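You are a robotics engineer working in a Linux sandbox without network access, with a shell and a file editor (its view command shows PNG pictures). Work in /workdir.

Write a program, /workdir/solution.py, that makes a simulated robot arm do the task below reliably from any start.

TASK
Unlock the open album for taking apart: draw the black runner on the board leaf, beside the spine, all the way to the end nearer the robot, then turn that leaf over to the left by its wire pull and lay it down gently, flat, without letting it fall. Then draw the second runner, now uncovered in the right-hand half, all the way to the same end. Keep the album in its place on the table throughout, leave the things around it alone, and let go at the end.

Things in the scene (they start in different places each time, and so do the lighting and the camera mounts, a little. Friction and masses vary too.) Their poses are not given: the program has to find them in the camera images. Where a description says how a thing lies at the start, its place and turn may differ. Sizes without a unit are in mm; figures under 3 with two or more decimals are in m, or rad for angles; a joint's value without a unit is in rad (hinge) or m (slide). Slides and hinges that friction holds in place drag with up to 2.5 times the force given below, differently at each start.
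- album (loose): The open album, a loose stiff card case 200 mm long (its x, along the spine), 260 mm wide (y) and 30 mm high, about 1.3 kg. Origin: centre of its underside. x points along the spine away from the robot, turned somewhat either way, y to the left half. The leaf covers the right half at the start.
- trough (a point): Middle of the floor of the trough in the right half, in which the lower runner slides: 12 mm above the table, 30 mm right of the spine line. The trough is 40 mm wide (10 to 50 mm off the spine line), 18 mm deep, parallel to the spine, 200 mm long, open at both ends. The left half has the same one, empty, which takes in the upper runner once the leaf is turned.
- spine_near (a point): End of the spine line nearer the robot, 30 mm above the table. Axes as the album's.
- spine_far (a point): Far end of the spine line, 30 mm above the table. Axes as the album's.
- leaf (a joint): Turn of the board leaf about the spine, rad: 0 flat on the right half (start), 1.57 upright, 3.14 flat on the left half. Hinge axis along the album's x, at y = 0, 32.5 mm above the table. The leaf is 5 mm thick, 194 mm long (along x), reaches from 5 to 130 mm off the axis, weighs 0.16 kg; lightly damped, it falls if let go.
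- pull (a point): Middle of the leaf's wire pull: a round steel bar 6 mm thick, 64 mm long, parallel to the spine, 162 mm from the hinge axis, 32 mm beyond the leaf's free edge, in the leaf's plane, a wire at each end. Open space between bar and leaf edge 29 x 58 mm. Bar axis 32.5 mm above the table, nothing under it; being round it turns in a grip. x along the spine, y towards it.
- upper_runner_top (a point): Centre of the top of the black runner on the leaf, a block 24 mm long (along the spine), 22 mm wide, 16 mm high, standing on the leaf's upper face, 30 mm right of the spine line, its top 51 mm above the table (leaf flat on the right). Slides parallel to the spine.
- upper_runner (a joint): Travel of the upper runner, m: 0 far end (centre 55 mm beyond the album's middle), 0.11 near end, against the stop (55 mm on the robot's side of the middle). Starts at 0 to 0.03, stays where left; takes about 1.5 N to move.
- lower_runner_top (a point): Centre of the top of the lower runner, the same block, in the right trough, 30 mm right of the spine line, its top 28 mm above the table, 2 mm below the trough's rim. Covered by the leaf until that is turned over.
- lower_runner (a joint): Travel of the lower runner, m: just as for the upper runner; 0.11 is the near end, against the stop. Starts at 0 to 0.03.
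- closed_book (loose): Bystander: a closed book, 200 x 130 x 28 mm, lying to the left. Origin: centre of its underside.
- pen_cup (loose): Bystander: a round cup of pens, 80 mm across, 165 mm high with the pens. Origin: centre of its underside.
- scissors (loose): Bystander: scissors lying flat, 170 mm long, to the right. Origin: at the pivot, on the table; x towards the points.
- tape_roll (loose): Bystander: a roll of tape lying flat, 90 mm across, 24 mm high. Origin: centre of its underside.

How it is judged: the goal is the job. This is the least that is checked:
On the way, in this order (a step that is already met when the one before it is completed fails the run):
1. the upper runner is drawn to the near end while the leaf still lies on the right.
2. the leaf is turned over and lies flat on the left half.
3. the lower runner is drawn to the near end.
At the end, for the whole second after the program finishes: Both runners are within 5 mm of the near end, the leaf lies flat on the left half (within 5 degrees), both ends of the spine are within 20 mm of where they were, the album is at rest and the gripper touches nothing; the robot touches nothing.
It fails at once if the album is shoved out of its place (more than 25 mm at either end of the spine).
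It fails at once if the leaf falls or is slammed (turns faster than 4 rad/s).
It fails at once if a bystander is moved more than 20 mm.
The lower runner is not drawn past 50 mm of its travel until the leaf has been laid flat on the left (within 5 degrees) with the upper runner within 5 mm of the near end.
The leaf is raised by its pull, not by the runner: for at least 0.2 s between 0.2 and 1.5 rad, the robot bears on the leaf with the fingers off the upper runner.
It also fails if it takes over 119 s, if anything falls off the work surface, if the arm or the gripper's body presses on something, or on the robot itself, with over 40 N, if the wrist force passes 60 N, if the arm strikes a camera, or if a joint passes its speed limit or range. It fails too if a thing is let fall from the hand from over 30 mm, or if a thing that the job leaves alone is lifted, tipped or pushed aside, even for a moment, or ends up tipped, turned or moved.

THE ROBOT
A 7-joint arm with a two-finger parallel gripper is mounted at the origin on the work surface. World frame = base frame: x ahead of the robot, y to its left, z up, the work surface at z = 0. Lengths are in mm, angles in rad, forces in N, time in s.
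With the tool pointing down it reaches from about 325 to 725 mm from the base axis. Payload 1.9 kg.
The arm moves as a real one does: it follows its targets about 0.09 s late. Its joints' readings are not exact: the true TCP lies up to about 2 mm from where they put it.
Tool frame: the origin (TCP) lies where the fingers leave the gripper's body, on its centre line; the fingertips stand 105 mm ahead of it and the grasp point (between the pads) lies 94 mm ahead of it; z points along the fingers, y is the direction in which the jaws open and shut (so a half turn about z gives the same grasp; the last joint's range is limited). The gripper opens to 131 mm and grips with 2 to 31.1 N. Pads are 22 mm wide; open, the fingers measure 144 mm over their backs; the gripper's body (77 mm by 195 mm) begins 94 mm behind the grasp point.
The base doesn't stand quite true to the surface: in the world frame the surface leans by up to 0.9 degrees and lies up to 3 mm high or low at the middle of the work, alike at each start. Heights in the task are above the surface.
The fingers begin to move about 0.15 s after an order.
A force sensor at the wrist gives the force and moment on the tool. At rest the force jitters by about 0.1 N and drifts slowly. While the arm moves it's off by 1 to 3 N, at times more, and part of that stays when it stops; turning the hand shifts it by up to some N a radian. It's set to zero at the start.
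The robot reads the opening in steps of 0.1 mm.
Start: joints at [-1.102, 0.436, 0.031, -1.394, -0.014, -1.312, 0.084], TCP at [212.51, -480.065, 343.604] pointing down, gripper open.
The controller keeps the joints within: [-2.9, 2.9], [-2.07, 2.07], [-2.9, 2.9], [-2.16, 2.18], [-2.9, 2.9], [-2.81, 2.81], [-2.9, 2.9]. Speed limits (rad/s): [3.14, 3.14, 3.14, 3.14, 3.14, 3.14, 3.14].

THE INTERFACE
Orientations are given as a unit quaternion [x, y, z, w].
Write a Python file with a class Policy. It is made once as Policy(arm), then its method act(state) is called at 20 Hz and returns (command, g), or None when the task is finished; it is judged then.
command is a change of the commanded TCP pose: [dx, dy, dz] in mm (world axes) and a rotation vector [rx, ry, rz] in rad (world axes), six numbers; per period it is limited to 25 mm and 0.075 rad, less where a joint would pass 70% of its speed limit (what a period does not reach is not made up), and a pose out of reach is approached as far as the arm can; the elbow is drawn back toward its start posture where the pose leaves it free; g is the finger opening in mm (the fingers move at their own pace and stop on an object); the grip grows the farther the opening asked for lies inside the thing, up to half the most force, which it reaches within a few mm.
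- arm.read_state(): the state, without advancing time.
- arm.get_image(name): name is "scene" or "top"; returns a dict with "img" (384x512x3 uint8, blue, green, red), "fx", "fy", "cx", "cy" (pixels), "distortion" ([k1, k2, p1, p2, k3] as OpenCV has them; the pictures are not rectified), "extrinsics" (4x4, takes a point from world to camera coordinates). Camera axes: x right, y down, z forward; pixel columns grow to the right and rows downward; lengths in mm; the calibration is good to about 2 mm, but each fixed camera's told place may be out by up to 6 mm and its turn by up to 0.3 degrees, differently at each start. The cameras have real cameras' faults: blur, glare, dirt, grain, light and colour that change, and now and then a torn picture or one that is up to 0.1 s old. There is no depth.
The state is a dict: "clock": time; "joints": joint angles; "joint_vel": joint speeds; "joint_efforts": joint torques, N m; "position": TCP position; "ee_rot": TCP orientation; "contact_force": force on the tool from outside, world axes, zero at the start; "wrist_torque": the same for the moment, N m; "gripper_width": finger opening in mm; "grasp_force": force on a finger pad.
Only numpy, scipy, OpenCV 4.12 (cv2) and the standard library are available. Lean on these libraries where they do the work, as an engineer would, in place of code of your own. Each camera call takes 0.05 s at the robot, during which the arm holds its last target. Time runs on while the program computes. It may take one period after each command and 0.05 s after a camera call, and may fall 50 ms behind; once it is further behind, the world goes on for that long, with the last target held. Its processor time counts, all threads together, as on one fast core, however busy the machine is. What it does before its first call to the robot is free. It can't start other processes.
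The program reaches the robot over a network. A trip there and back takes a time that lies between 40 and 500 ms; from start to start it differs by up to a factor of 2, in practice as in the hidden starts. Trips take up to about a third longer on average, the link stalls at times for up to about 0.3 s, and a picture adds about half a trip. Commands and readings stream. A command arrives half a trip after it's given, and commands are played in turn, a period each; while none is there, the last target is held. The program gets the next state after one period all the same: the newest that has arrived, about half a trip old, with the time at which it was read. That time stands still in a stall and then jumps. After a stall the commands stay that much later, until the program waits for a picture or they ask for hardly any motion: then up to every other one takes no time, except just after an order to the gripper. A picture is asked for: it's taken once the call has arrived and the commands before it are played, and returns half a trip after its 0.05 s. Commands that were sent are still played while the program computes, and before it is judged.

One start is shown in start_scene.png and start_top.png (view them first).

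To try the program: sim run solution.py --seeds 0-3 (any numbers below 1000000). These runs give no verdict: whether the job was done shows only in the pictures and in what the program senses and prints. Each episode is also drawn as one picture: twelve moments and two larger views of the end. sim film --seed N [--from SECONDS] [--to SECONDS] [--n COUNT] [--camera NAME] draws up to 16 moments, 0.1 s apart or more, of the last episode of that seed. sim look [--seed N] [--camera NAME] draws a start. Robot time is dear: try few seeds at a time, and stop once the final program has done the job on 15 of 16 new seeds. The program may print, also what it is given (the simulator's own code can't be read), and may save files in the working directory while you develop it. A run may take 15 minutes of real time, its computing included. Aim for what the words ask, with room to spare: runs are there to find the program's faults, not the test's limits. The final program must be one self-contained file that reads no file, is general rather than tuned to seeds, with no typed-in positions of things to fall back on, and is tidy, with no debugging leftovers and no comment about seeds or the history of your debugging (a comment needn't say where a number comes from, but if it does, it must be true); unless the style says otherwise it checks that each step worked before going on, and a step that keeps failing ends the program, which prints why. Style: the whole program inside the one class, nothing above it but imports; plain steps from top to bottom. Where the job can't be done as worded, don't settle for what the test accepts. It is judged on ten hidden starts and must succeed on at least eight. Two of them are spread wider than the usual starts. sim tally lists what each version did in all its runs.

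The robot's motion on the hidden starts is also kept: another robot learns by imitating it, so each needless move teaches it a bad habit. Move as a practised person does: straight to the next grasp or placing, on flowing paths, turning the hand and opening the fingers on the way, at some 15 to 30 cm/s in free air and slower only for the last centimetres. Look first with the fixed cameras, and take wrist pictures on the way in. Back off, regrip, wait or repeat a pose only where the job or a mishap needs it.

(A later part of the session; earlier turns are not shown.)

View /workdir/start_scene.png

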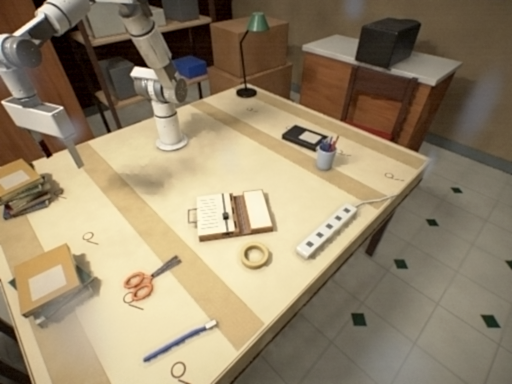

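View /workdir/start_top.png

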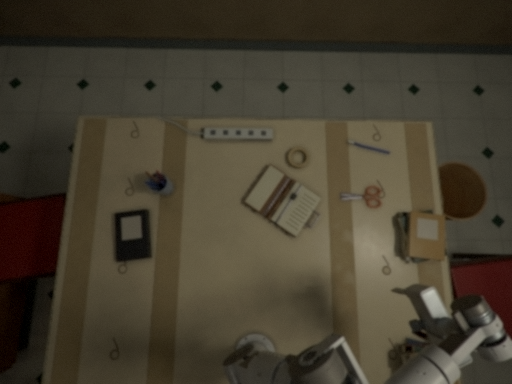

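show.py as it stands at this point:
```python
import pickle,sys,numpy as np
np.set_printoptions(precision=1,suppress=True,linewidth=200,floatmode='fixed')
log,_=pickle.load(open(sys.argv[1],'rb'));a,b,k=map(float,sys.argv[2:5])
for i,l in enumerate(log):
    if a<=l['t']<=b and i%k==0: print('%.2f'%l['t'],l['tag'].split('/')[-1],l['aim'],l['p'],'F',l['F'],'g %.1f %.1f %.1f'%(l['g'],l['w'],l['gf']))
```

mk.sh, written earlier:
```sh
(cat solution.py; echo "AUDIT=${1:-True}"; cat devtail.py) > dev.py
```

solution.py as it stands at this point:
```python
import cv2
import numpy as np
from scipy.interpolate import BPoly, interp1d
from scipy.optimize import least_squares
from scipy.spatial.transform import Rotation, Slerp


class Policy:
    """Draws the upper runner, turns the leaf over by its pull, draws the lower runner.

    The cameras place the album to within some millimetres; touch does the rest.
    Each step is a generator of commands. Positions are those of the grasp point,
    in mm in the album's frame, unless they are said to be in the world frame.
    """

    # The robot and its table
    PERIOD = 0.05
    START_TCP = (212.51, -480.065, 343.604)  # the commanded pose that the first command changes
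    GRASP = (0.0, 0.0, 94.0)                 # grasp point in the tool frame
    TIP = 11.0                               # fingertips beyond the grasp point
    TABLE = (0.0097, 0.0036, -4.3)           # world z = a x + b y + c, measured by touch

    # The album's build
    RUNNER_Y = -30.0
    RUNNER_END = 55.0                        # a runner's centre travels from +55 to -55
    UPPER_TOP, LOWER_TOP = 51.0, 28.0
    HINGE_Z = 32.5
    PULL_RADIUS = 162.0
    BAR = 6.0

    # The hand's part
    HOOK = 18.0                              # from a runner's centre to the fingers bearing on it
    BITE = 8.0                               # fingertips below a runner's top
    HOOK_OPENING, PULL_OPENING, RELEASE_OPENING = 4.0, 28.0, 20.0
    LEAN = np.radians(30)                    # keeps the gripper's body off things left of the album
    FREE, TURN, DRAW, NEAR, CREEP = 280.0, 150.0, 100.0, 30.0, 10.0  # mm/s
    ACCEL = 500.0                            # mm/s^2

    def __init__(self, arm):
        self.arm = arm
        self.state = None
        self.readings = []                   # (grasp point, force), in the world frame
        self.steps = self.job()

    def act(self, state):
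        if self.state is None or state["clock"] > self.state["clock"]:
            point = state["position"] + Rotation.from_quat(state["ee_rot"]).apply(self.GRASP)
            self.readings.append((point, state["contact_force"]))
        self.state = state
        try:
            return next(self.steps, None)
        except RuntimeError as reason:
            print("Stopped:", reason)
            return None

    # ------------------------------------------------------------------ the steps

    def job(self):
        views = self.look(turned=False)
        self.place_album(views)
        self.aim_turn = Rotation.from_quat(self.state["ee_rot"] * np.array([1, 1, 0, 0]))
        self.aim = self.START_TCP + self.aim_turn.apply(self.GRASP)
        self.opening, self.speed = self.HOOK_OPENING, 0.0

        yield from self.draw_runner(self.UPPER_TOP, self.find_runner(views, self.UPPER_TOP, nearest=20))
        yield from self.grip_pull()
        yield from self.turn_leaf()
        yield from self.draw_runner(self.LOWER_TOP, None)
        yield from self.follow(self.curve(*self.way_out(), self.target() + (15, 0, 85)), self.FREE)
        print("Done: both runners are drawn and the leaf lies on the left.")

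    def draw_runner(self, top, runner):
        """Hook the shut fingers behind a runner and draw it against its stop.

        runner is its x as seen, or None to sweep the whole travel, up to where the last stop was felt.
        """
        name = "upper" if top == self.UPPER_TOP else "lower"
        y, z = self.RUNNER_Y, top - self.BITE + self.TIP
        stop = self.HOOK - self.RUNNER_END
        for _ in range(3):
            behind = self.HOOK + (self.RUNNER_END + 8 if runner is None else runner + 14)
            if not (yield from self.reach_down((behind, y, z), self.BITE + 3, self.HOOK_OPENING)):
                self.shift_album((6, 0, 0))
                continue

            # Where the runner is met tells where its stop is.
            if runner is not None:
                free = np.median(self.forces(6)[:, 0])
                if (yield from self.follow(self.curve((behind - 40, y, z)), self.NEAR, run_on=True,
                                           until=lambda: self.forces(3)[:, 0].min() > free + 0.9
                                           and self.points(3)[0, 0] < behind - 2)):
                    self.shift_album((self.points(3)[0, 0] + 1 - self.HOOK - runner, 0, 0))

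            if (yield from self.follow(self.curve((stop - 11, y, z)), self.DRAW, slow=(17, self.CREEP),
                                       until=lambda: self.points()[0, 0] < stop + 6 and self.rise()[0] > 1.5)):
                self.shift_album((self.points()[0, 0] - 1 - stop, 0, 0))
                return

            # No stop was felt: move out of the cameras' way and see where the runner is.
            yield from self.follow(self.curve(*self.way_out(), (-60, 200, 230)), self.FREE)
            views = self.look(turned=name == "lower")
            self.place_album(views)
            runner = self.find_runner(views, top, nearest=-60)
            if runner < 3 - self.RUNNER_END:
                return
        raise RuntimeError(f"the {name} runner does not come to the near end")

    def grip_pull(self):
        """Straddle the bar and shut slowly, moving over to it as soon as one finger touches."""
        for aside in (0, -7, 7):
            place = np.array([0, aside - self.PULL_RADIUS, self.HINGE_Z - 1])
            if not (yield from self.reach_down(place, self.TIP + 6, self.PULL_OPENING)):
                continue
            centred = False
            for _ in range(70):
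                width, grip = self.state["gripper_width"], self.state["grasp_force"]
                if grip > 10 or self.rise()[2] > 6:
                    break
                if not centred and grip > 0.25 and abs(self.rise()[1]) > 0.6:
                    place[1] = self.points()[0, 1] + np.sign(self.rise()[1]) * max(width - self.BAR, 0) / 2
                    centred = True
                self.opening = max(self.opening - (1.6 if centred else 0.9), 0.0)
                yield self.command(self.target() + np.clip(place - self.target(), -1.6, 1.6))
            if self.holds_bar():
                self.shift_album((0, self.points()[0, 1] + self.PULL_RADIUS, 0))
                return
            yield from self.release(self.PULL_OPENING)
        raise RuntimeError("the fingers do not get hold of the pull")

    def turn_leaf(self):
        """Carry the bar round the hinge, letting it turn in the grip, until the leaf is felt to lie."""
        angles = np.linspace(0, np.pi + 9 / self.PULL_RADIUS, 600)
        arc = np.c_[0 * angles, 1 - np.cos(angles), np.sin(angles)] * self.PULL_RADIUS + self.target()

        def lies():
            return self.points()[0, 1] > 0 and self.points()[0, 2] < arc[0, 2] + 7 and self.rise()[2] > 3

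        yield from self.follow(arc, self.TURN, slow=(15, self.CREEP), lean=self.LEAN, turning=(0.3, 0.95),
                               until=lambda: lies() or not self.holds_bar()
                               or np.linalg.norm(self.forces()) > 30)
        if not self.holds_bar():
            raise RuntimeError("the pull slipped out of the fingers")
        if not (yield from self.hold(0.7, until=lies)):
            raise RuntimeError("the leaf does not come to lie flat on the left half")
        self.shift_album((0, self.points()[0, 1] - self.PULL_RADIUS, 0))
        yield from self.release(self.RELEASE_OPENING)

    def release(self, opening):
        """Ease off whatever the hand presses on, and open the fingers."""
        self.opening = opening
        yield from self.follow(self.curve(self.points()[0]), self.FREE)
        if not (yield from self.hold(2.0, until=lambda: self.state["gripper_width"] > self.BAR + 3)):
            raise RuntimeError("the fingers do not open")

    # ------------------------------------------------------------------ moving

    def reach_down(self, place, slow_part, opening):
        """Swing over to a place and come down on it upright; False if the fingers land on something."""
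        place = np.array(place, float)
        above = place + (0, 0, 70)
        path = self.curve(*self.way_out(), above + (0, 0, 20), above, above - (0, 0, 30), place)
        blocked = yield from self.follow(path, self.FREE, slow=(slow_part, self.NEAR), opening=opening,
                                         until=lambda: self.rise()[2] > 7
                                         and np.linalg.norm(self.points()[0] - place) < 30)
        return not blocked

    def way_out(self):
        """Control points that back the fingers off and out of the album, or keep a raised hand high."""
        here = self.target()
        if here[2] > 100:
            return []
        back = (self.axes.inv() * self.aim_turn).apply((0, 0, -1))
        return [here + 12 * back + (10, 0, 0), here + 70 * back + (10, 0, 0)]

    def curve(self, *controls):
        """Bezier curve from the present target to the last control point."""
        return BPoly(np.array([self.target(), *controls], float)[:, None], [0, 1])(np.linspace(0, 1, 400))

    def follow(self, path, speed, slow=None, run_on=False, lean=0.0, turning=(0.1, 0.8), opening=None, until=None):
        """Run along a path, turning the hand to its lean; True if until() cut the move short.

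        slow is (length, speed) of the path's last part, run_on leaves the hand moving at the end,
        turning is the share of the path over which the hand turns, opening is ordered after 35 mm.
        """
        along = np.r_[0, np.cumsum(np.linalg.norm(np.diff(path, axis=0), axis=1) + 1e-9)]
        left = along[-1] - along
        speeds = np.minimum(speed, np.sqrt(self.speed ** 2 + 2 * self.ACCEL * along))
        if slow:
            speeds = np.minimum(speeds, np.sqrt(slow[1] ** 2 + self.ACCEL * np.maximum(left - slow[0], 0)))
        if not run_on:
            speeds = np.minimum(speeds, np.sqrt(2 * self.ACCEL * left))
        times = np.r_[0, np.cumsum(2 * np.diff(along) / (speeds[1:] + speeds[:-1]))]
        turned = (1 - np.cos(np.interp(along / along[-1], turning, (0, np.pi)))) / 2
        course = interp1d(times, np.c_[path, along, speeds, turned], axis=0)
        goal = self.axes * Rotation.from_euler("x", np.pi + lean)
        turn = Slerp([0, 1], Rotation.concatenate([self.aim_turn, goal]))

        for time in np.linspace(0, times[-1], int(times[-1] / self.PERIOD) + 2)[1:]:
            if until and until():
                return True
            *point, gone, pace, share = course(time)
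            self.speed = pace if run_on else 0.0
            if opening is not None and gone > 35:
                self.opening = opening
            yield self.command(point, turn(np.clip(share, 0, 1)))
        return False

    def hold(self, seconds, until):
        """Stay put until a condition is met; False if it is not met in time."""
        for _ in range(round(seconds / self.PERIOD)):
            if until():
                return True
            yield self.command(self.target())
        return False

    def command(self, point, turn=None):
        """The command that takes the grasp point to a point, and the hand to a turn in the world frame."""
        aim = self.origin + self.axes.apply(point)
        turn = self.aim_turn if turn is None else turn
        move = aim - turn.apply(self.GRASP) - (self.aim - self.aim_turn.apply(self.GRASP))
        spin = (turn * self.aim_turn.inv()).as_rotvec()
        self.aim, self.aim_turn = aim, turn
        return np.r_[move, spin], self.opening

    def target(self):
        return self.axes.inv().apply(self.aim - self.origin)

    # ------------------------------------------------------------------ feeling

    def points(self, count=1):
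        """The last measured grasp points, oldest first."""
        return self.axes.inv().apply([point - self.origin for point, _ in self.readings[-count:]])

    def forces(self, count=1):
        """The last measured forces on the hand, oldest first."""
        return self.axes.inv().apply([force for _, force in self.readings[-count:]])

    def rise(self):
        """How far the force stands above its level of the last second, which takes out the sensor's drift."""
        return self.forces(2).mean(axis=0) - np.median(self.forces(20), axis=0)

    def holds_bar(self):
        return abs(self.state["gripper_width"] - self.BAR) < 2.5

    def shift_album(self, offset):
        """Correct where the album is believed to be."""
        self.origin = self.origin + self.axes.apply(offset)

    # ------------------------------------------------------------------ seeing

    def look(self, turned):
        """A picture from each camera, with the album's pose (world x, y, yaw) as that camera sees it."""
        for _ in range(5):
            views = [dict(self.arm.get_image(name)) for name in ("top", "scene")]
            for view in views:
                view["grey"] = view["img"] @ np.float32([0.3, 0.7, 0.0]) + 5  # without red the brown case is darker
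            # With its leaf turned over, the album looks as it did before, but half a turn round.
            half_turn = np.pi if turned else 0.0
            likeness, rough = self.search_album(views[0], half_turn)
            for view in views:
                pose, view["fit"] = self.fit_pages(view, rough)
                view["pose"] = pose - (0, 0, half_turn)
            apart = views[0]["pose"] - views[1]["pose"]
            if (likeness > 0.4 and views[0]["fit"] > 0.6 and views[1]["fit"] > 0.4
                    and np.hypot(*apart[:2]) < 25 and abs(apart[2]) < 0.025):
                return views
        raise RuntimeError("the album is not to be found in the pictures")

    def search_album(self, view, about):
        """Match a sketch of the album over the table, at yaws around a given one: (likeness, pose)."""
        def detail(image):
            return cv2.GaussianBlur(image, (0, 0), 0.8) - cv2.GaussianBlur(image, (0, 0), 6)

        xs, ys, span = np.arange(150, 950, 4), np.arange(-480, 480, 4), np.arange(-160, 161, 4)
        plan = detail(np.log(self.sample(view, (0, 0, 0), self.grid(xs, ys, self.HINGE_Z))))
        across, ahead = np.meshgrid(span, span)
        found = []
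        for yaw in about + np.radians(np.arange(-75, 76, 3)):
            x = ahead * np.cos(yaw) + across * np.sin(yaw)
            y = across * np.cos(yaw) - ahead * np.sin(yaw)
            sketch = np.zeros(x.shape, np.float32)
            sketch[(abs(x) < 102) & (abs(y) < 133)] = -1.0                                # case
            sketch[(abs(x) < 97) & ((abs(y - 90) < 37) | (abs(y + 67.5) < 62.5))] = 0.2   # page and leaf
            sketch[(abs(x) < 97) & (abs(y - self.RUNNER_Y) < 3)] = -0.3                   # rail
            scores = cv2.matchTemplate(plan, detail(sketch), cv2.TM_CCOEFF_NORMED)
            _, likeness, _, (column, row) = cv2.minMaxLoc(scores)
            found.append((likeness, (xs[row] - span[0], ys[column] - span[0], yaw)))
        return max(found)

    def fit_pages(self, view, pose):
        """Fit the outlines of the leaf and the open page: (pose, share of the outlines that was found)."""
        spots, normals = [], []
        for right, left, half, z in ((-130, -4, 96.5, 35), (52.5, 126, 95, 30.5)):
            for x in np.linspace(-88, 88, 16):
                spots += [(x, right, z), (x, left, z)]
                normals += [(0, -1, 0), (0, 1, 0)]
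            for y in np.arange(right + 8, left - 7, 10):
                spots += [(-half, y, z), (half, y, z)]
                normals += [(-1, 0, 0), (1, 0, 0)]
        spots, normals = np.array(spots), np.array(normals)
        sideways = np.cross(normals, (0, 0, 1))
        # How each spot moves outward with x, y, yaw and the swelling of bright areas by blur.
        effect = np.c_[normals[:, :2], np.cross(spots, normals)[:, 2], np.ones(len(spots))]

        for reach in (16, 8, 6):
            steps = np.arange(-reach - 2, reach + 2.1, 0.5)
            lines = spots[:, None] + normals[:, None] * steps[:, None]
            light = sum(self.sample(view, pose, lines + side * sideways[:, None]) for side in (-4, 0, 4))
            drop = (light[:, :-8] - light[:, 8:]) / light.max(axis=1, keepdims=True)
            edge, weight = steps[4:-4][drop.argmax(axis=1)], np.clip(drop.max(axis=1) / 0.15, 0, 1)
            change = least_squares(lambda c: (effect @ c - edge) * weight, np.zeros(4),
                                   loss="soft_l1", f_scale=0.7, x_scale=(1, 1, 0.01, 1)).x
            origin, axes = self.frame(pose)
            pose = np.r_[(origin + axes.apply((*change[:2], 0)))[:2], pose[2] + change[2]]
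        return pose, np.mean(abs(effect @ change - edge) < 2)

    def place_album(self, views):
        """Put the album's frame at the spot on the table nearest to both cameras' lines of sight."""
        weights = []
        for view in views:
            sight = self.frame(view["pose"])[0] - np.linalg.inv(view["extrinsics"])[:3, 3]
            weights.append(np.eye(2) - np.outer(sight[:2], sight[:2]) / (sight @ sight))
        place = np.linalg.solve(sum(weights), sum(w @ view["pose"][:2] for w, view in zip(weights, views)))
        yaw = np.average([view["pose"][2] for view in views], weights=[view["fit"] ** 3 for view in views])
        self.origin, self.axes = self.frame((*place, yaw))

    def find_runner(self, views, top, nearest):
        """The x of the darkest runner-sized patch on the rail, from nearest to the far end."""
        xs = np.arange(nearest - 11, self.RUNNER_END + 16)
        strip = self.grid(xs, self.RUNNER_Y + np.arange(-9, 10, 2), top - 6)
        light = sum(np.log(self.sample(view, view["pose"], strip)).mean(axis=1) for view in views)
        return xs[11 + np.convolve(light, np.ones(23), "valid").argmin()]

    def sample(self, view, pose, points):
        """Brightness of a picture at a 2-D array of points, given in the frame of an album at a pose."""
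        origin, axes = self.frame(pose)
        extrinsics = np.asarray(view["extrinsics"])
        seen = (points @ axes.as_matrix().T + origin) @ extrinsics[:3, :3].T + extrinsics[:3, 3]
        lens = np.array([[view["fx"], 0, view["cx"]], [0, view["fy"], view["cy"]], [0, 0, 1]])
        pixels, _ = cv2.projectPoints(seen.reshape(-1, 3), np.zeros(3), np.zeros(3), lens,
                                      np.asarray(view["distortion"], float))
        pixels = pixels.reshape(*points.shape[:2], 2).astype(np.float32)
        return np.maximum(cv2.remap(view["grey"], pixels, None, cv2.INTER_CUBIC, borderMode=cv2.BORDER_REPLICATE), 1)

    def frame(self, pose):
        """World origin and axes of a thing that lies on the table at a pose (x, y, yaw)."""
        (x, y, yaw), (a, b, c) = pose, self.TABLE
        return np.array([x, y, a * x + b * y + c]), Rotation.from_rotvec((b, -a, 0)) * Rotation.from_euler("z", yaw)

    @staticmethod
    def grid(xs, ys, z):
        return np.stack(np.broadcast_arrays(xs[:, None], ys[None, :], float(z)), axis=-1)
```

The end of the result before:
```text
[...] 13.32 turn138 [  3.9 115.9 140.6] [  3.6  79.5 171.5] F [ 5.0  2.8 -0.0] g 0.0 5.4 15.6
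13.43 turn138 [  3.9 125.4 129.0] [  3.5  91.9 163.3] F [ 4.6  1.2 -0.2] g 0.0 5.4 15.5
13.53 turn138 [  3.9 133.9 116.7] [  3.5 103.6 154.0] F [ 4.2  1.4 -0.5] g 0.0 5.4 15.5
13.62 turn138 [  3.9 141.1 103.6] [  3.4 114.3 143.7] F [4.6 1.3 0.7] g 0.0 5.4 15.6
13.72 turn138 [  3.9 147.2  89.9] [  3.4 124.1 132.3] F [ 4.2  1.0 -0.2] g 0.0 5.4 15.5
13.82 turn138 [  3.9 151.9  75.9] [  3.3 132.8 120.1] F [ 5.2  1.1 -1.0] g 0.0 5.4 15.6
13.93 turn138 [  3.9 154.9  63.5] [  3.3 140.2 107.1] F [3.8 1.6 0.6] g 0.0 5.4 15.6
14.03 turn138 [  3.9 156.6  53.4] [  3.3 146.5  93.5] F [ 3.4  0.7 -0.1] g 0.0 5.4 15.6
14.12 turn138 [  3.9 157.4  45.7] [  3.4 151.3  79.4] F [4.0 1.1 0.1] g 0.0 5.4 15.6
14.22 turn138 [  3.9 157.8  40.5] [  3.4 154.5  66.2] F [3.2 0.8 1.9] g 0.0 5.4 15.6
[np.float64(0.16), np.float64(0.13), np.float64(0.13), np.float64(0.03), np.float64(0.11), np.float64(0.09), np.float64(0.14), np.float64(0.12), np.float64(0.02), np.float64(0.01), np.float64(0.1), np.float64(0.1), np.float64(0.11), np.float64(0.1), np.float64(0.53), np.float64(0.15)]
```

```bash
cd /workdir; python3 - <<'E'
s=open('solution.py').read()
def rep(a,b):
    global s
    assert s.count(a)==1,a
    s=s.replace(a,b)
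def between(a,b,new):
    global s
    i,j=s.index(a),s.index(b);s=s[:i]+new+s[j:]
between('        for _ in range(3):\n            behind','    def grip_pull','''
        def at_stop():
            x, _, height = self.points()[0]
            return x < stop + 6 and height < z + 3 and self.pads()[0] > np.percentile(self.pads(30), 70) + 0.35

        for spare in (0, 6, 12):
            behind = self.HOOK + spare + (self.RUNNER_END + 8 if runner is None else runner + 15)
            yield from self.reach_down((behind, y, z), self.BITE + 3, self.HOOK_OPENING)

            # Where the runner is met tells where its stop is.
            if runner is not None:
                met = yield from self.follow(self.curve((behind - spare - 45, y, z)), self.NEAR, run_on=True,
                                             until=lambda: self.pads()[0] > 0.35)
                if met:
                    self.shift_album((self.points()[0, 0] - self.HOOK - runner, 0, 0))

            yield from self.follow(self.curve((stop - 10, y, z)), self.DRAW, slow=(15, self.CREEP),
                                   until=lambda: at_stop() or self.blocked())
            if at_stop():
                self.shift_album((self.points()[0, 0] - 1 - stop, 0, 0))  # the album gives a little
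                return

            # No stop was felt: move out of the cameras' way and see where the runner is.
            yield from self.follow(self.curve(*self.way_out(), (-100, -250, 230)), self.FREE)
            views = self.look(turned=name == "lower")
            self.place_album(views)
            if np.linalg.norm(self.origin - self.first_place) > 20:
                raise RuntimeError("the album has moved out of its place")
            runner = self.find_runner(views, top, nearest=-60)
            if runner < 3 - self.RUNNER_END:
                return
        raise RuntimeError(f"the {name} runner does not come to the near end")

''')
rep("        self.place_album(views)\n        self.aim_turn","        self.place_album(views)\n        self.first_place = self.origin\n        self.aim_turn")
rep("""            if not (yield from self.reach_down(place, self.TIP + 6, self.PULL_OPENING)):
                continue
""","""            yield from self.reach_down(place, self.TIP + 6, self.PULL_OPENING)
""")
rep("yield from self.follow(self.curve(self.points()[0]), self.FREE)","yield self.command(self.points()[0])")
between('        """Swing over to a place','    def curve','''        """Swing over to a place and come down on it upright, unless the fingers land on something."""
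        above = np.add(place, (0, 0, 70))
        path = self.curve(*self.way_out(), above + (0, 0, 20), above, above - (0, 0, 30), place)
        begun = self.state["clock"]
        yield from self.follow(path, self.FREE, slow=(slow_part, self.NEAR), opening=opening,
                               until=lambda: self.state["clock"] > begun + 1 and self.blocked())

    def way_out(self):
        """Control points that ease the fingers off what they bear on and lift them out; none for a raised hand."""
        if self.target()[2] > 100:
            return []
        eased = self.target() + np.clip(3 * (self.points()[0] - self.target()), -12, 12)
        back = (self.axes.inv() * self.aim_turn).apply((0, 0, -1))
        return [eased + back, eased + 40 * back, eased + 70 * back]

''')
rep("# (grasp point, force), in the world frame","# (grasp point, wrist force, pad force), in the world frame")
rep('(point, state["contact_force"]))','(point, state["contact_force"], state["grasp_force"]))')
rep("for point, _ in","for point, _, _ in");rep("for _, force in","for _, force, _ in")
rep('''    def rise(self):''','''    def pads(self, count=1):
        """The last forces on a finger pad, oldest first; pushing a runner, each pad takes half its drag."""
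        return np.array([pad for _, _, pad in self.readings[-count:]])

    def blocked(self):
        """Whether the fingers bear on something harder than a runner can drag."""
        return self.pads()[0] > 2.7

    def rise(self):''')
rep("30.0, 10.0  # mm/s","30.0, 8.0  # mm/s")
rep("np.pi + 9 /","np.pi + 12 /");rep("slow=(15, self.CREEP), lean","slow=(18, self.CREEP), lean")
rep("""        light = sum(np.log(self.sample(view, view["pose"], strip)).mean(axis=1) for view in views)
""","""        light = np.average([np.log(self.sample(view, view["pose"], strip)).mean(axis=1) for view in views],
                           axis=0, weights=(4, 1))
""")
open('solution.py','w').write(s)
E
sh mk.sh; sim run dev.py --seeds 0-1
```

```text
seed 0: ran (26.62 s, 0.05 s of it while the program computed)
  peaks (forces smoothed over 0.04 s; joint_speed as a share of its limit): {'wrist_N': 13.32, 'joint_speed': 0.3}
  printed:
    look [([517.5, 82.5], 18.17, 0.97), ([506.8, 87.5], 17.84, 0.74)]
    runner 29.0
      5.1 draw_runner:95 shift [3. 0. 0.]
      7.3 draw_runner:100 shift [-2.8  0.   0. ]
      11.0 grip_pull:130 shift [ 0.  -0.2  0. ]
      15.3 turn_leaf:150 shift [ 0.  -1.9  0. ]
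      20.6 draw_runner:100 shift [-3.8  0.   0. ]
    Done: both runners are drawn and the leaf lies on the left.
    time 21.4333
    look [([510.2, 82.1], 16.97, 0.85), ([496.3, 89.4], 17.88, 0.46)]
    runner -54.0
    moved [-7.1  1.9] -1.2
    moved [-9.4  5.1] 0.0
    {'job66': 7.8, 'job67': 8.5, 'job68': 17.8, 'job69': 9.5, 'job70': 7.4, 'foll208': 9.9}
seed 1: ran (25.39 s, 0.12 s of it while the program computed)
  peaks (forces smoothed over 0.04 s; joint_speed as a share of its limit): {'wrist_N': 13.02, 'joint_speed': 0.32}
  printed:
    look [([544.6, 26.6], -5.81, 0.99), ([553.5, 15.1], -6.02, 0.94)]
    runner 47.0
      4.9 draw_runner:95 shift [3.8 0.  0. ]
      6.9 draw_runner:100 shift [0.1 0.  0. ]
      10.6 grip_pull:130 shift [ 0.  -3.7  0. ]
      14.9 turn_leaf:150 shift [ 0.  -1.8  0. ]
      20.1 draw_runner:100 shift [-3.1  0.   0. ]
    Done: both runners are drawn and the leaf lies on the left.
    time 20.975
    look [([538.1, 28.2], -6.67, 0.99), ([547.4, 16.3], -6.65, 0.88)]
    runner -49.0
    moved [-6.7  0.9] -0.9
    moved [-6.2  0.6] -0.6
    {'job66': 5.4, 'job67': 7.5, 'job68': 12.2, 'job69': 6.3, 'job70': 7.5, 'foll208': 5.3}
seed 0 drawn, picture: /workdir/pics/film_14_0.png
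seed 1 drawn, picture: /workdir/pics/film_14_1.png
2 run
```

View /workdir/pics/film_14_1.png

```bash
cd /workdir; python3 show.py data/run_544_26.pkl 6.6 7.7 1;echo; python3 show.py data/run_544_26.pkl 14.7 19.7 2; python3 show.py data/run_544_26.pkl 19.7 21 1
cat > audit.py <<'E'
import pickle,sys,numpy as np,cv2
from solution import Policy
p=Policy(None);T=[]
for f in sys.argv[1:]:
    v=pickle.load(open(f,'rb'))[1][-1];r=[]
    for w in v:
        g=p.grid(np.arange(120,-120,-1.),np.arange(175,-145,-1.),28)
        im=np.dstack([p.sample(dict(w,grey=w['img'][...,c].astype(np.float32)),w['pose'],g) for c in range(3)])
        im=(255*np.clip(im/np.percentile(im,99),0,1)**.8).astype(np.uint8)
        for x in(-43,-67): cv2.line(im,(228,120-x),(240,120-x),(0,255,0));cv2.line(im,(170,120-x),(182,120-x),(0,255,0))
        r.append(im)
    im=np.hstack(r);cv2.putText(im,f[9:-4],(2,14),0,.5,(0,0,0));T.append(im)
while len(T)%3:T.append(T[0]*0)
cv2.imwrite('pics/audit.png',np.vstack([np.hstack(T[i:i+3]) for i in range(0,len(T),3)]))
E
python3 audit.py data/run_*
```

View /workdir/pics/audit.png

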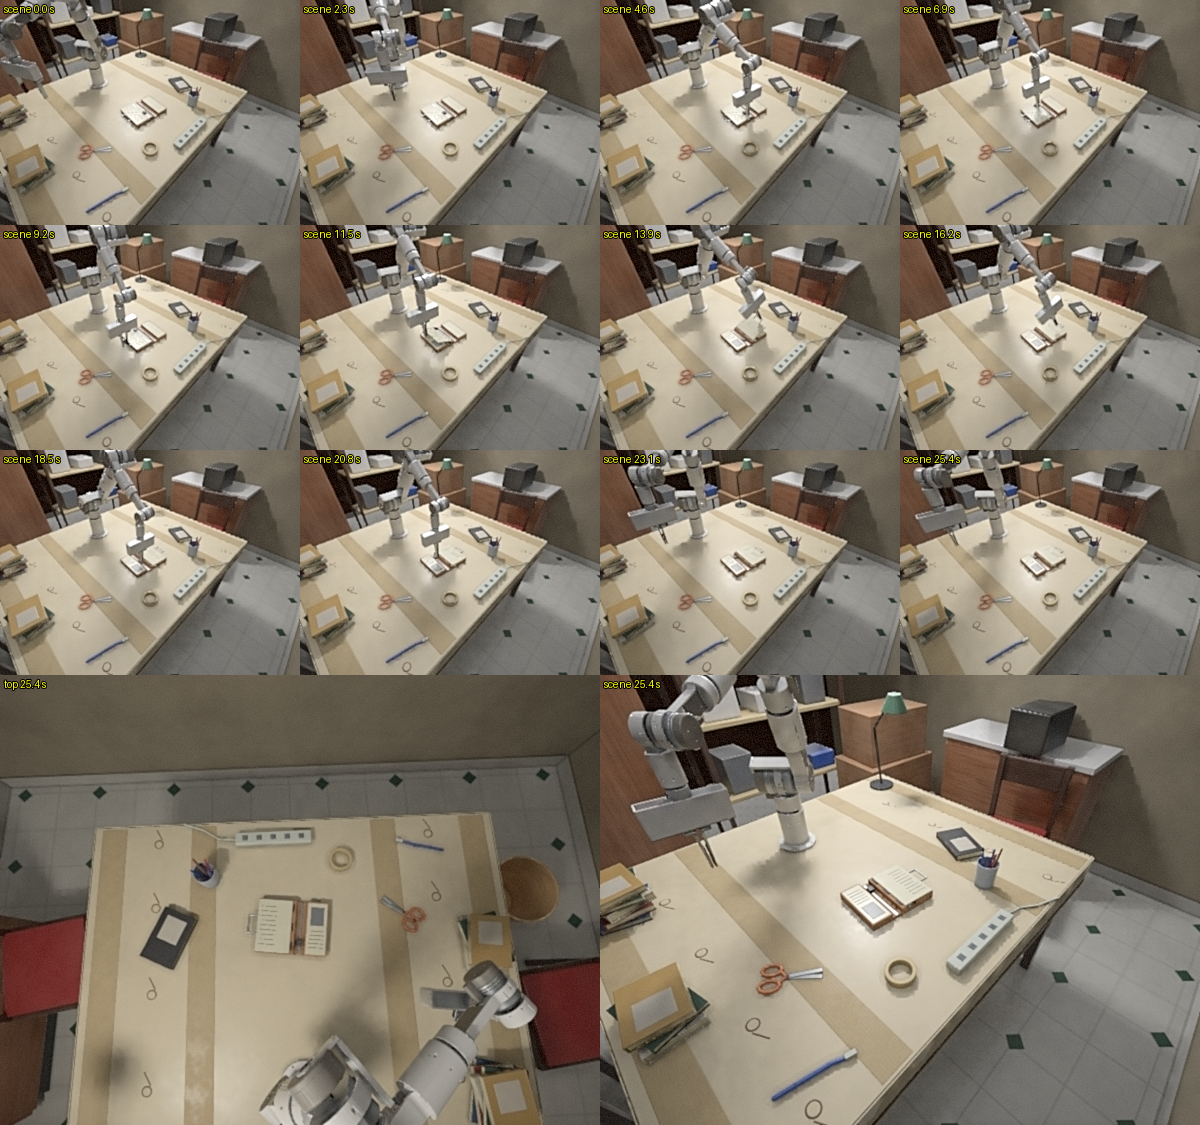

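```text
6.62 draw97 [-33.6 -30.0  54.0] [-30.7 -29.9  54.2] F [3.0 3.5 1.9] g 4.0 4.0 0.8
6.67 draw97 [-33.9 -30.0  54.0] [-31.1 -29.9  54.1] F [2.7 3.2 1.8] g 4.0 4.0 0.8
6.72 draw97 [-34.3 -30.0  54.0] [-31.6 -29.9  54.1] F [2.7 3.1 2.2] g 4.0 4.0 0.8
6.78 draw97 [-34.7 -30.0  54.0] [-32.0 -30.0  54.1] F [2.6 3.4 2.0] g 4.0 4.0 1.0
6.83 draw97 [-35.1 -30.0  54.0] [-32.0 -29.9  54.1] F [3.3 3.4 1.5] g 4.0 4.0 1.2
6.88 grip118 [-34.5 -30.0  54.2] [-32.0 -29.9  54.1] F [4.0 3.4 1.1] g 4.0 4.0 1.4
6.92 grip118 [-33.1 -30.0  55.3] [-32.1 -29.9  54.2] F [4.4 3.4 0.5] g 4.0 4.0 1.7
6.97 grip118 [-31.5 -30.0  57.9] [-32.1 -29.9  54.2] F [5.0 3.2 0.1] g 4.0 4.0 2.0
7.03 grip118 [-30.0 -30.3  62.0] [-32.1 -29.9  54.3] F [ 5.9  3.1 -0.5] g 4.0 4.0 2.4
7.08 grip118 [-28.7 -31.3  67.4] [-32.5 -29.9  54.3] F [ 6.4  3.2 -0.6] g 4.0 4.0 2.6
7.12 grip118 [-27.3 -33.3  73.8] [-33.2 -29.8  54.3] F [ 5.3  3.7 -0.0] g 4.0 4.0 2.3
7.17 grip118 [-25.7 -37.0  80.8] [-33.8 -29.7  54.2] F [ 5.2  3.4 -0.7] g 4.0 4.0 2.3
7.22 grip118 [-23.9 -42.9  87.8] [-34.1 -29.6  54.4] F [ 5.1  3.0 -4.6] g 28.0 4.0 2.0
7.28 grip118 [-21.7 -51.0  94.2] [-34.9 -29.6  55.3] F [ 3.7  2.8 -3.6] g 28.0 4.0 1.4
7.33 grip118 [-19.2 -61.2  99.6] [-34.8 -29.7  58.1] F [ 1.4  2.9 -1.1] g 28.0 4.0 0.4
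7.38 grip118 [-16.3 -73.0 103.6] [-34.1 -30.2  62.8] F [-0.2  3.3 -0.3] g 28.0 4.0 0.0
7.43 grip118 [-13.6 -84.9 106.0] [-31.2 -31.8  70.3] F [1.3 3.8 0.2] g 28.0 4.0 0.0
7.47 grip118 [-10.9 -96.3 107.0] [-29.4 -34.1  76.3] F [1.2 3.8 1.5] g 28.0 4.0 0.0
7.53 grip118 [  -8.5 -107.2  106.9] [-27.6 -38.3  83.5] F [ 0.1  3.4 -0.3] g 28.0 4.0 0.0
7.58 grip118 [  -6.1 -117.4  105.7] [-25.3 -44.9  90.4] F [0.2 3.9 0.1] g 28.0 4.3 0.0
7.62 grip118 [  -4.0 -126.9  103.6] [-22.7 -53.8  96.6] F [-0.6  3.7  0.2] g 28.0 9.9 0.0
7.68 grip118 [  -2.1 -135.4  100.5] [-19.3 -66.9 102.3] F [1.0 1.8 1.1] g 28.0 20.4 0.0

14.72 turn143 [  4.0 158.3  34.1] [  4.0 156.4  36.6] F [ 1.9 -3.0  0.4] g 0.0 5.4 15.6
14.82 turn143 [  4.0 158.3  33.3] [  4.0 156.4  35.9] F [ 1.6 -4.1  1.9] g 0.0 5.4 15.6
14.93 turn151 [  4.0 156.4  35.9] [  4.0 156.4  35.9] F [ 0.6 -4.9  4.8] g 20.0 5.4 15.6
15.03 turn151 [  4.0 156.4  35.9] [  4.0 156.5  35.8] F [ 0.0 -5.9  7.3] g 20.0 5.4 15.6
15.12 turn151 [  4.0 156.4  35.9] [  4.0 156.5  35.7] F [-0.7 -6.5  9.8] g 20.0 5.4 15.6
15.22 turn151 [  4.0 156.4  35.9] [  4.0 156.5  35.8] F [ 0.7 -4.3  5.0] g 20.0 5.4 15.6
15.32 draw88 [  3.7 157.0  36.1] [  2.9 159.1  36.1] F [ 1.5  1.8 -0.3] g 20.0 11.4 0.0
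15.43 draw88 [  2.6 157.3  40.5] [  1.5 161.8  36.5] F [1.4 1.8 1.0] g 20.0 18.9 0.0
15.53 draw88 [  2.7 152.6  49.1] [  1.9 159.1  35.6] F [ 0.8  1.8 -0.1] g 20.0 19.8 0.0
15.62 draw88 [  5.2 142.5  59.4] [  2.4 159.1  36.0] F [0.9 2.1 0.0] g 20.0 19.9 0.0
15.72 draw88 [ 10.5 126.8  70.0] [  2.1 158.1  38.1] F [ 0.9  2.1 -1.0] g 4.0 19.9 0.0
15.82 draw88 [ 18.7 105.9  79.9] [  1.5 156.4  46.7] F [ 1.1  2.9 -0.6] g 4.0 19.9 0.0
15.93 draw88 [29.2 81.5 88.0] [  3.2 147.0  56.9] F [1.3 2.6 0.3] g 4.0 19.9 0.0
16.03 draw88 [40.2 57.1 93.5] [  9.2 128.7  68.0] F [ 0.3  1.6 -0.0] g 4.0 19.2 0.0
16.13 draw88 [50.7 34.6 96.3] [ 17.1 107.2  77.7] F [-1.2  1.2 -0.9] g 4.0 7.0 0.0
16.23 draw88 [60.5 14.2 96.7] [26.7 84.7 86.0] F [-0.3  2.5 -0.0] g 4.0 4.5 0.0
16.32 draw88 [69.2 -3.8 94.4] [37.6 62.4 93.7] F [1.2 3.6 1.1] g 4.0 4.0 0.0
16.43 draw88 [ 76.6 -18.8  88.7] [48.1 41.7 97.5] F [1.4 3.0 0.8] g 4.0 4.0 0.0
16.53 draw88 [ 81.7 -29.1  78.9] [58.3 20.4 98.0] F [-0.0  3.2 -0.2] g 4.0 4.0 0.0
16.62 draw88 [ 84.0 -33.7  67.2] [66.5  3.7 96.0] F [1.3 3.2 0.8] g 4.0 4.0 0.0
16.73 draw88 [ 84.7 -35.1  57.0] [ 75.0 -13.5  90.5] F [1.4 4.7 0.3] g 4.0 4.0 0.0
16.82 draw88 [ 84.9 -35.4  49.2] [ 80.0 -26.4  82.0] F [ 1.2  4.1 -0.6] g 4.0 4.0 0.0
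16.93 draw88 [ 84.9 -35.5  43.8] [ 82.9 -35.2  70.1] F [1.8 2.6 0.7] g 4.0 4.0 0.0
17.02 draw88 [ 84.9 -35.5  40.5] [ 84.4 -35.1  59.3] F [1.2 3.5 0.6] g 4.0 4.0 0.0
17.12 draw88 [ 84.9 -35.6  37.5] [ 84.6 -34.8  50.8] F [ 0.9  3.7 -0.0] g 4.0 4.0 0.0
17.23 draw88 [ 85.0 -35.6  34.5] [ 84.7 -35.1  45.0] F [ 1.0  3.6 -0.8] g 4.0 4.0 0.0
17.32 draw88 [ 85.0 -35.6  31.7] [ 84.9 -35.1  41.4] F [ 1.0  3.0 -0.6] g 4.0 4.0 0.0
17.43 draw97 [ 84.3 -35.6  31.0] [ 85.2 -35.3  38.7] F [ 0.8  3.1 -0.2] g 4.0 4.0 0.0
17.53 draw97 [ 79.5 -35.6  31.0] [ 85.1 -35.4  35.3] F [1.3 3.8 0.1] g 4.0 4.0 0.0
17.63 draw97 [ 70.2 -35.6  31.0] [ 85.0 -35.4  32.3] F [0.8 3.3 0.1] g 4.0 4.0 0.0
17.73 draw97 [ 60.4 -35.6  31.0] [ 84.3 -35.5  30.6] F [1.2 4.2 0.1] g 4.0 4.0 0.0
17.82 draw97 [ 50.5 -35.6  31.0] [ 80.6 -35.8  29.7] F [ 1.7  3.7 -0.1] g 4.0 4.0 0.0
17.93 draw97 [ 40.6 -35.6  31.0] [ 72.5 -36.1  30.2] F [1.5 3.8 0.2] g 4.0 4.0 0.0
18.02 draw97 [ 30.7 -35.6  31.0] [ 63.0 -35.8  30.8] F [ 1.3  3.8 -0.1] g 4.0 4.0 0.0
18.12 draw97 [ 20.8 -35.6  31.0] [ 55.4 -35.8  31.2] F [ 3.6  3.3 -1.5] g 4.0 4.0 1.3
18.23 draw97 [ 10.9 -35.6  31.0] [ 45.4 -35.8  31.1] F [ 3.4  3.1 -1.8] g 4.0 4.0 1.2
18.32 draw97 [  1.1 -35.6  31.0] [ 35.6 -35.7  31.3] F [ 4.1  3.7 -2.2] g 4.0 4.0 1.2
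18.43 draw97 [ -8.8 -35.6  31.0] [ 25.8 -35.7  31.4] F [ 3.6  3.3 -2.0] g 4.0 4.0 1.2
18.52 draw97 [-17.3 -35.6  31.0] [ 16.1 -35.6  31.6] F [ 3.0  3.3 -1.7] g 4.0 4.0 1.2
18.62 draw97 [-23.4 -35.6  31.0] [  6.3 -35.6  31.7] F [ 3.3  2.6 -2.6] g 4.0 4.0 1.2
18.73 draw97 [-27.0 -35.6  31.0] [ -4.2 -35.6  31.9] F [ 3.1  2.2 -1.9] g 4.0 4.0 1.2
18.82 draw97 [-28.3 -35.6  31.0] [-12.5 -35.6  32.1] F [ 3.6  3.1 -1.9] g 4.0 4.0 1.2
18.93 draw97 [-29.1 -35.6  31.0] [-19.9 -35.5  32.0] F [ 3.4  3.3 -1.4] g 4.0 4.0 1.2
19.02 draw97 [-29.9 -35.6  31.0] [-24.6 -35.6  32.0] F [ 3.1  3.3 -0.5] g 4.0 4.0 1.2
19.12 draw97 [-30.7 -35.6  31.0] [-26.7 -35.6  31.9] F [3.1 2.8 0.2] g 4.0 4.0 1.2
19.23 draw97 [-31.5 -35.6  31.0] [-27.6 -35.5  31.8] F [3.6 3.2 1.7] g 4.0 4.0 1.2
19.32 draw97 [-32.3 -35.6  31.0] [-28.6 -35.6  31.8] F [3.6 3.2 2.5] g 4.0 4.0 1.2
19.43 draw97 [-33.1 -35.6  31.0] [-29.7 -35.6  31.6] F [3.8 3.3 2.7] g 4.0 4.0 1.2
19.52 draw97 [-33.9 -35.6  31.0] [-30.8 -35.6  31.3] F [3.5 3.0 2.4] g 4.0 4.0 1.2
19.62 draw97 [-34.7 -35.6  31.0] [-31.8 -35.6  31.2] F [3.2 3.2 2.5] g 4.0 4.0 1.2
19.73 draw97 [-35.5 -35.6  31.0] [-32.7 -35.6  31.1] F [3.1 3.3 2.6] g 4.0 4.0 1.2
19.77 draw97 [-35.9 -35.6  31.0] [-33.1 -35.6  31.1] F [3.6 2.9 2.3] g 4.0 4.0 1.2
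19.82 draw97 [-36.3 -35.6  31.0] [-33.5 -35.6  31.1] F [3.7 3.1 2.7] g 4.0 4.0 1.2
19.88 draw97 [-36.7 -35.6  31.0] [-34.0 -35.6  31.1] F [3.5 3.2 2.6] g 4.0 4.0 1.2
19.93 draw97 [-37.0 -35.6  31.0] [-34.4 -35.6  31.1] F [3.3 3.1 2.6] g 4.0 4.0 1.2
19.98 draw97 [-37.4 -35.6  31.0] [-34.8 -35.6  31.1] F [3.2 3.1 2.5] g 4.0 4.0 1.2
20.02 draw97 [-37.8 -35.6  31.0] [-35.1 -35.6  31.0] F [3.7 3.3 2.4] g 4.0 4.0 1.3
20.07 draw97 [-38.2 -35.6  31.0] [-35.1 -35.6  31.1] F [3.9 3.1 2.0] g 4.0 4.0 1.5
20.12 foll208 [-37.6 -35.6  31.1] [-35.2 -35.6  31.1] F [4.4 3.2 1.5] g 4.0 4.0 1.8
20.18 foll208 [-36.1 -35.6  32.2] [-35.2 -35.6  31.1] F [5.1 3.1 1.0] g 4.0 4.0 2.1
20.23 foll208 [-34.5 -35.6  34.7] [-35.2 -35.6  31.2] F [5.9 3.2 0.4] g 4.0 4.0 2.4
20.27 foll208 [-33.0 -35.6  38.7] [-35.4 -35.5  31.2] F [ 6.3  3.3 -0.1] g 4.0 4.0 2.5
20.32 foll208 [-31.8 -35.6  44.0] [-36.3 -35.4  31.1] F [5.8 3.1 0.4] g 4.0 4.0 2.4
20.38 foll208 [-30.8 -35.6  50.6] [-36.9 -35.3  31.1] F [5.7 3.2 0.4] g 4.0 4.0 2.4
20.43 foll208 [-30.0 -35.6  58.5] [-37.2 -35.3  31.1] F [5.8 3.6 0.3] g 4.0 4.0 2.3
20.48 foll208 [-29.3 -35.6  67.6] [-37.4 -35.2  31.2] F [ 5.8  3.1 -3.7] g 4.0 4.0 2.1
20.53 foll208 [-28.7 -35.6  77.6] [-38.8 -35.1  31.9] F [ 3.5  3.9 -2.8] g 4.0 4.0 1.3
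20.58 foll208 [-28.0 -35.6  86.7] [-38.7 -35.4  35.0] F [ 1.1  2.5 -1.1] g 4.0 4.0 0.2
20.62 foll208 [-27.4 -35.6  94.6] [-38.0 -35.8  39.2] F [-0.0  1.7 -0.6] g 4.0 4.0 0.0
20.68 foll208 [-26.6 -35.6 101.2] [-35.5 -35.9  45.8] F [0.8 3.2 0.1] g 4.0 4.0 0.0
20.73 foll208 [-25.7 -35.6 106.6] [-34.1 -35.9  53.4] F [ 1.6  2.7 -0.0] g 4.0 4.0 0.0
20.77 foll208 [-24.9 -35.6 110.8] [-33.4 -35.8  61.8] F [ 1.1  3.7 -0.3] g 4.0 4.0 0.0
20.83 foll208 [-24.0 -35.6 113.7] [-32.5 -35.8  72.9] F [0.9 2.5 0.7] g 4.0 4.0 0.0
20.88 foll208 [-23.4 -35.6 115.4] [-31.5 -35.8  81.2] F [-0.4  1.4  0.2] g 4.0 4.0 0.0
20.93 foll208 [-23.2 -35.6 116.0] [-30.3 -35.8  90.2] F [1.2 2.3 0.3] g 4.0 4.0 0.0
20.98 foll208 [-23.2 -35.6 116.7] [-29.5 -35.8  97.7] F [0.8 3.3 0.6] g 4.0 4.0 0.0
```

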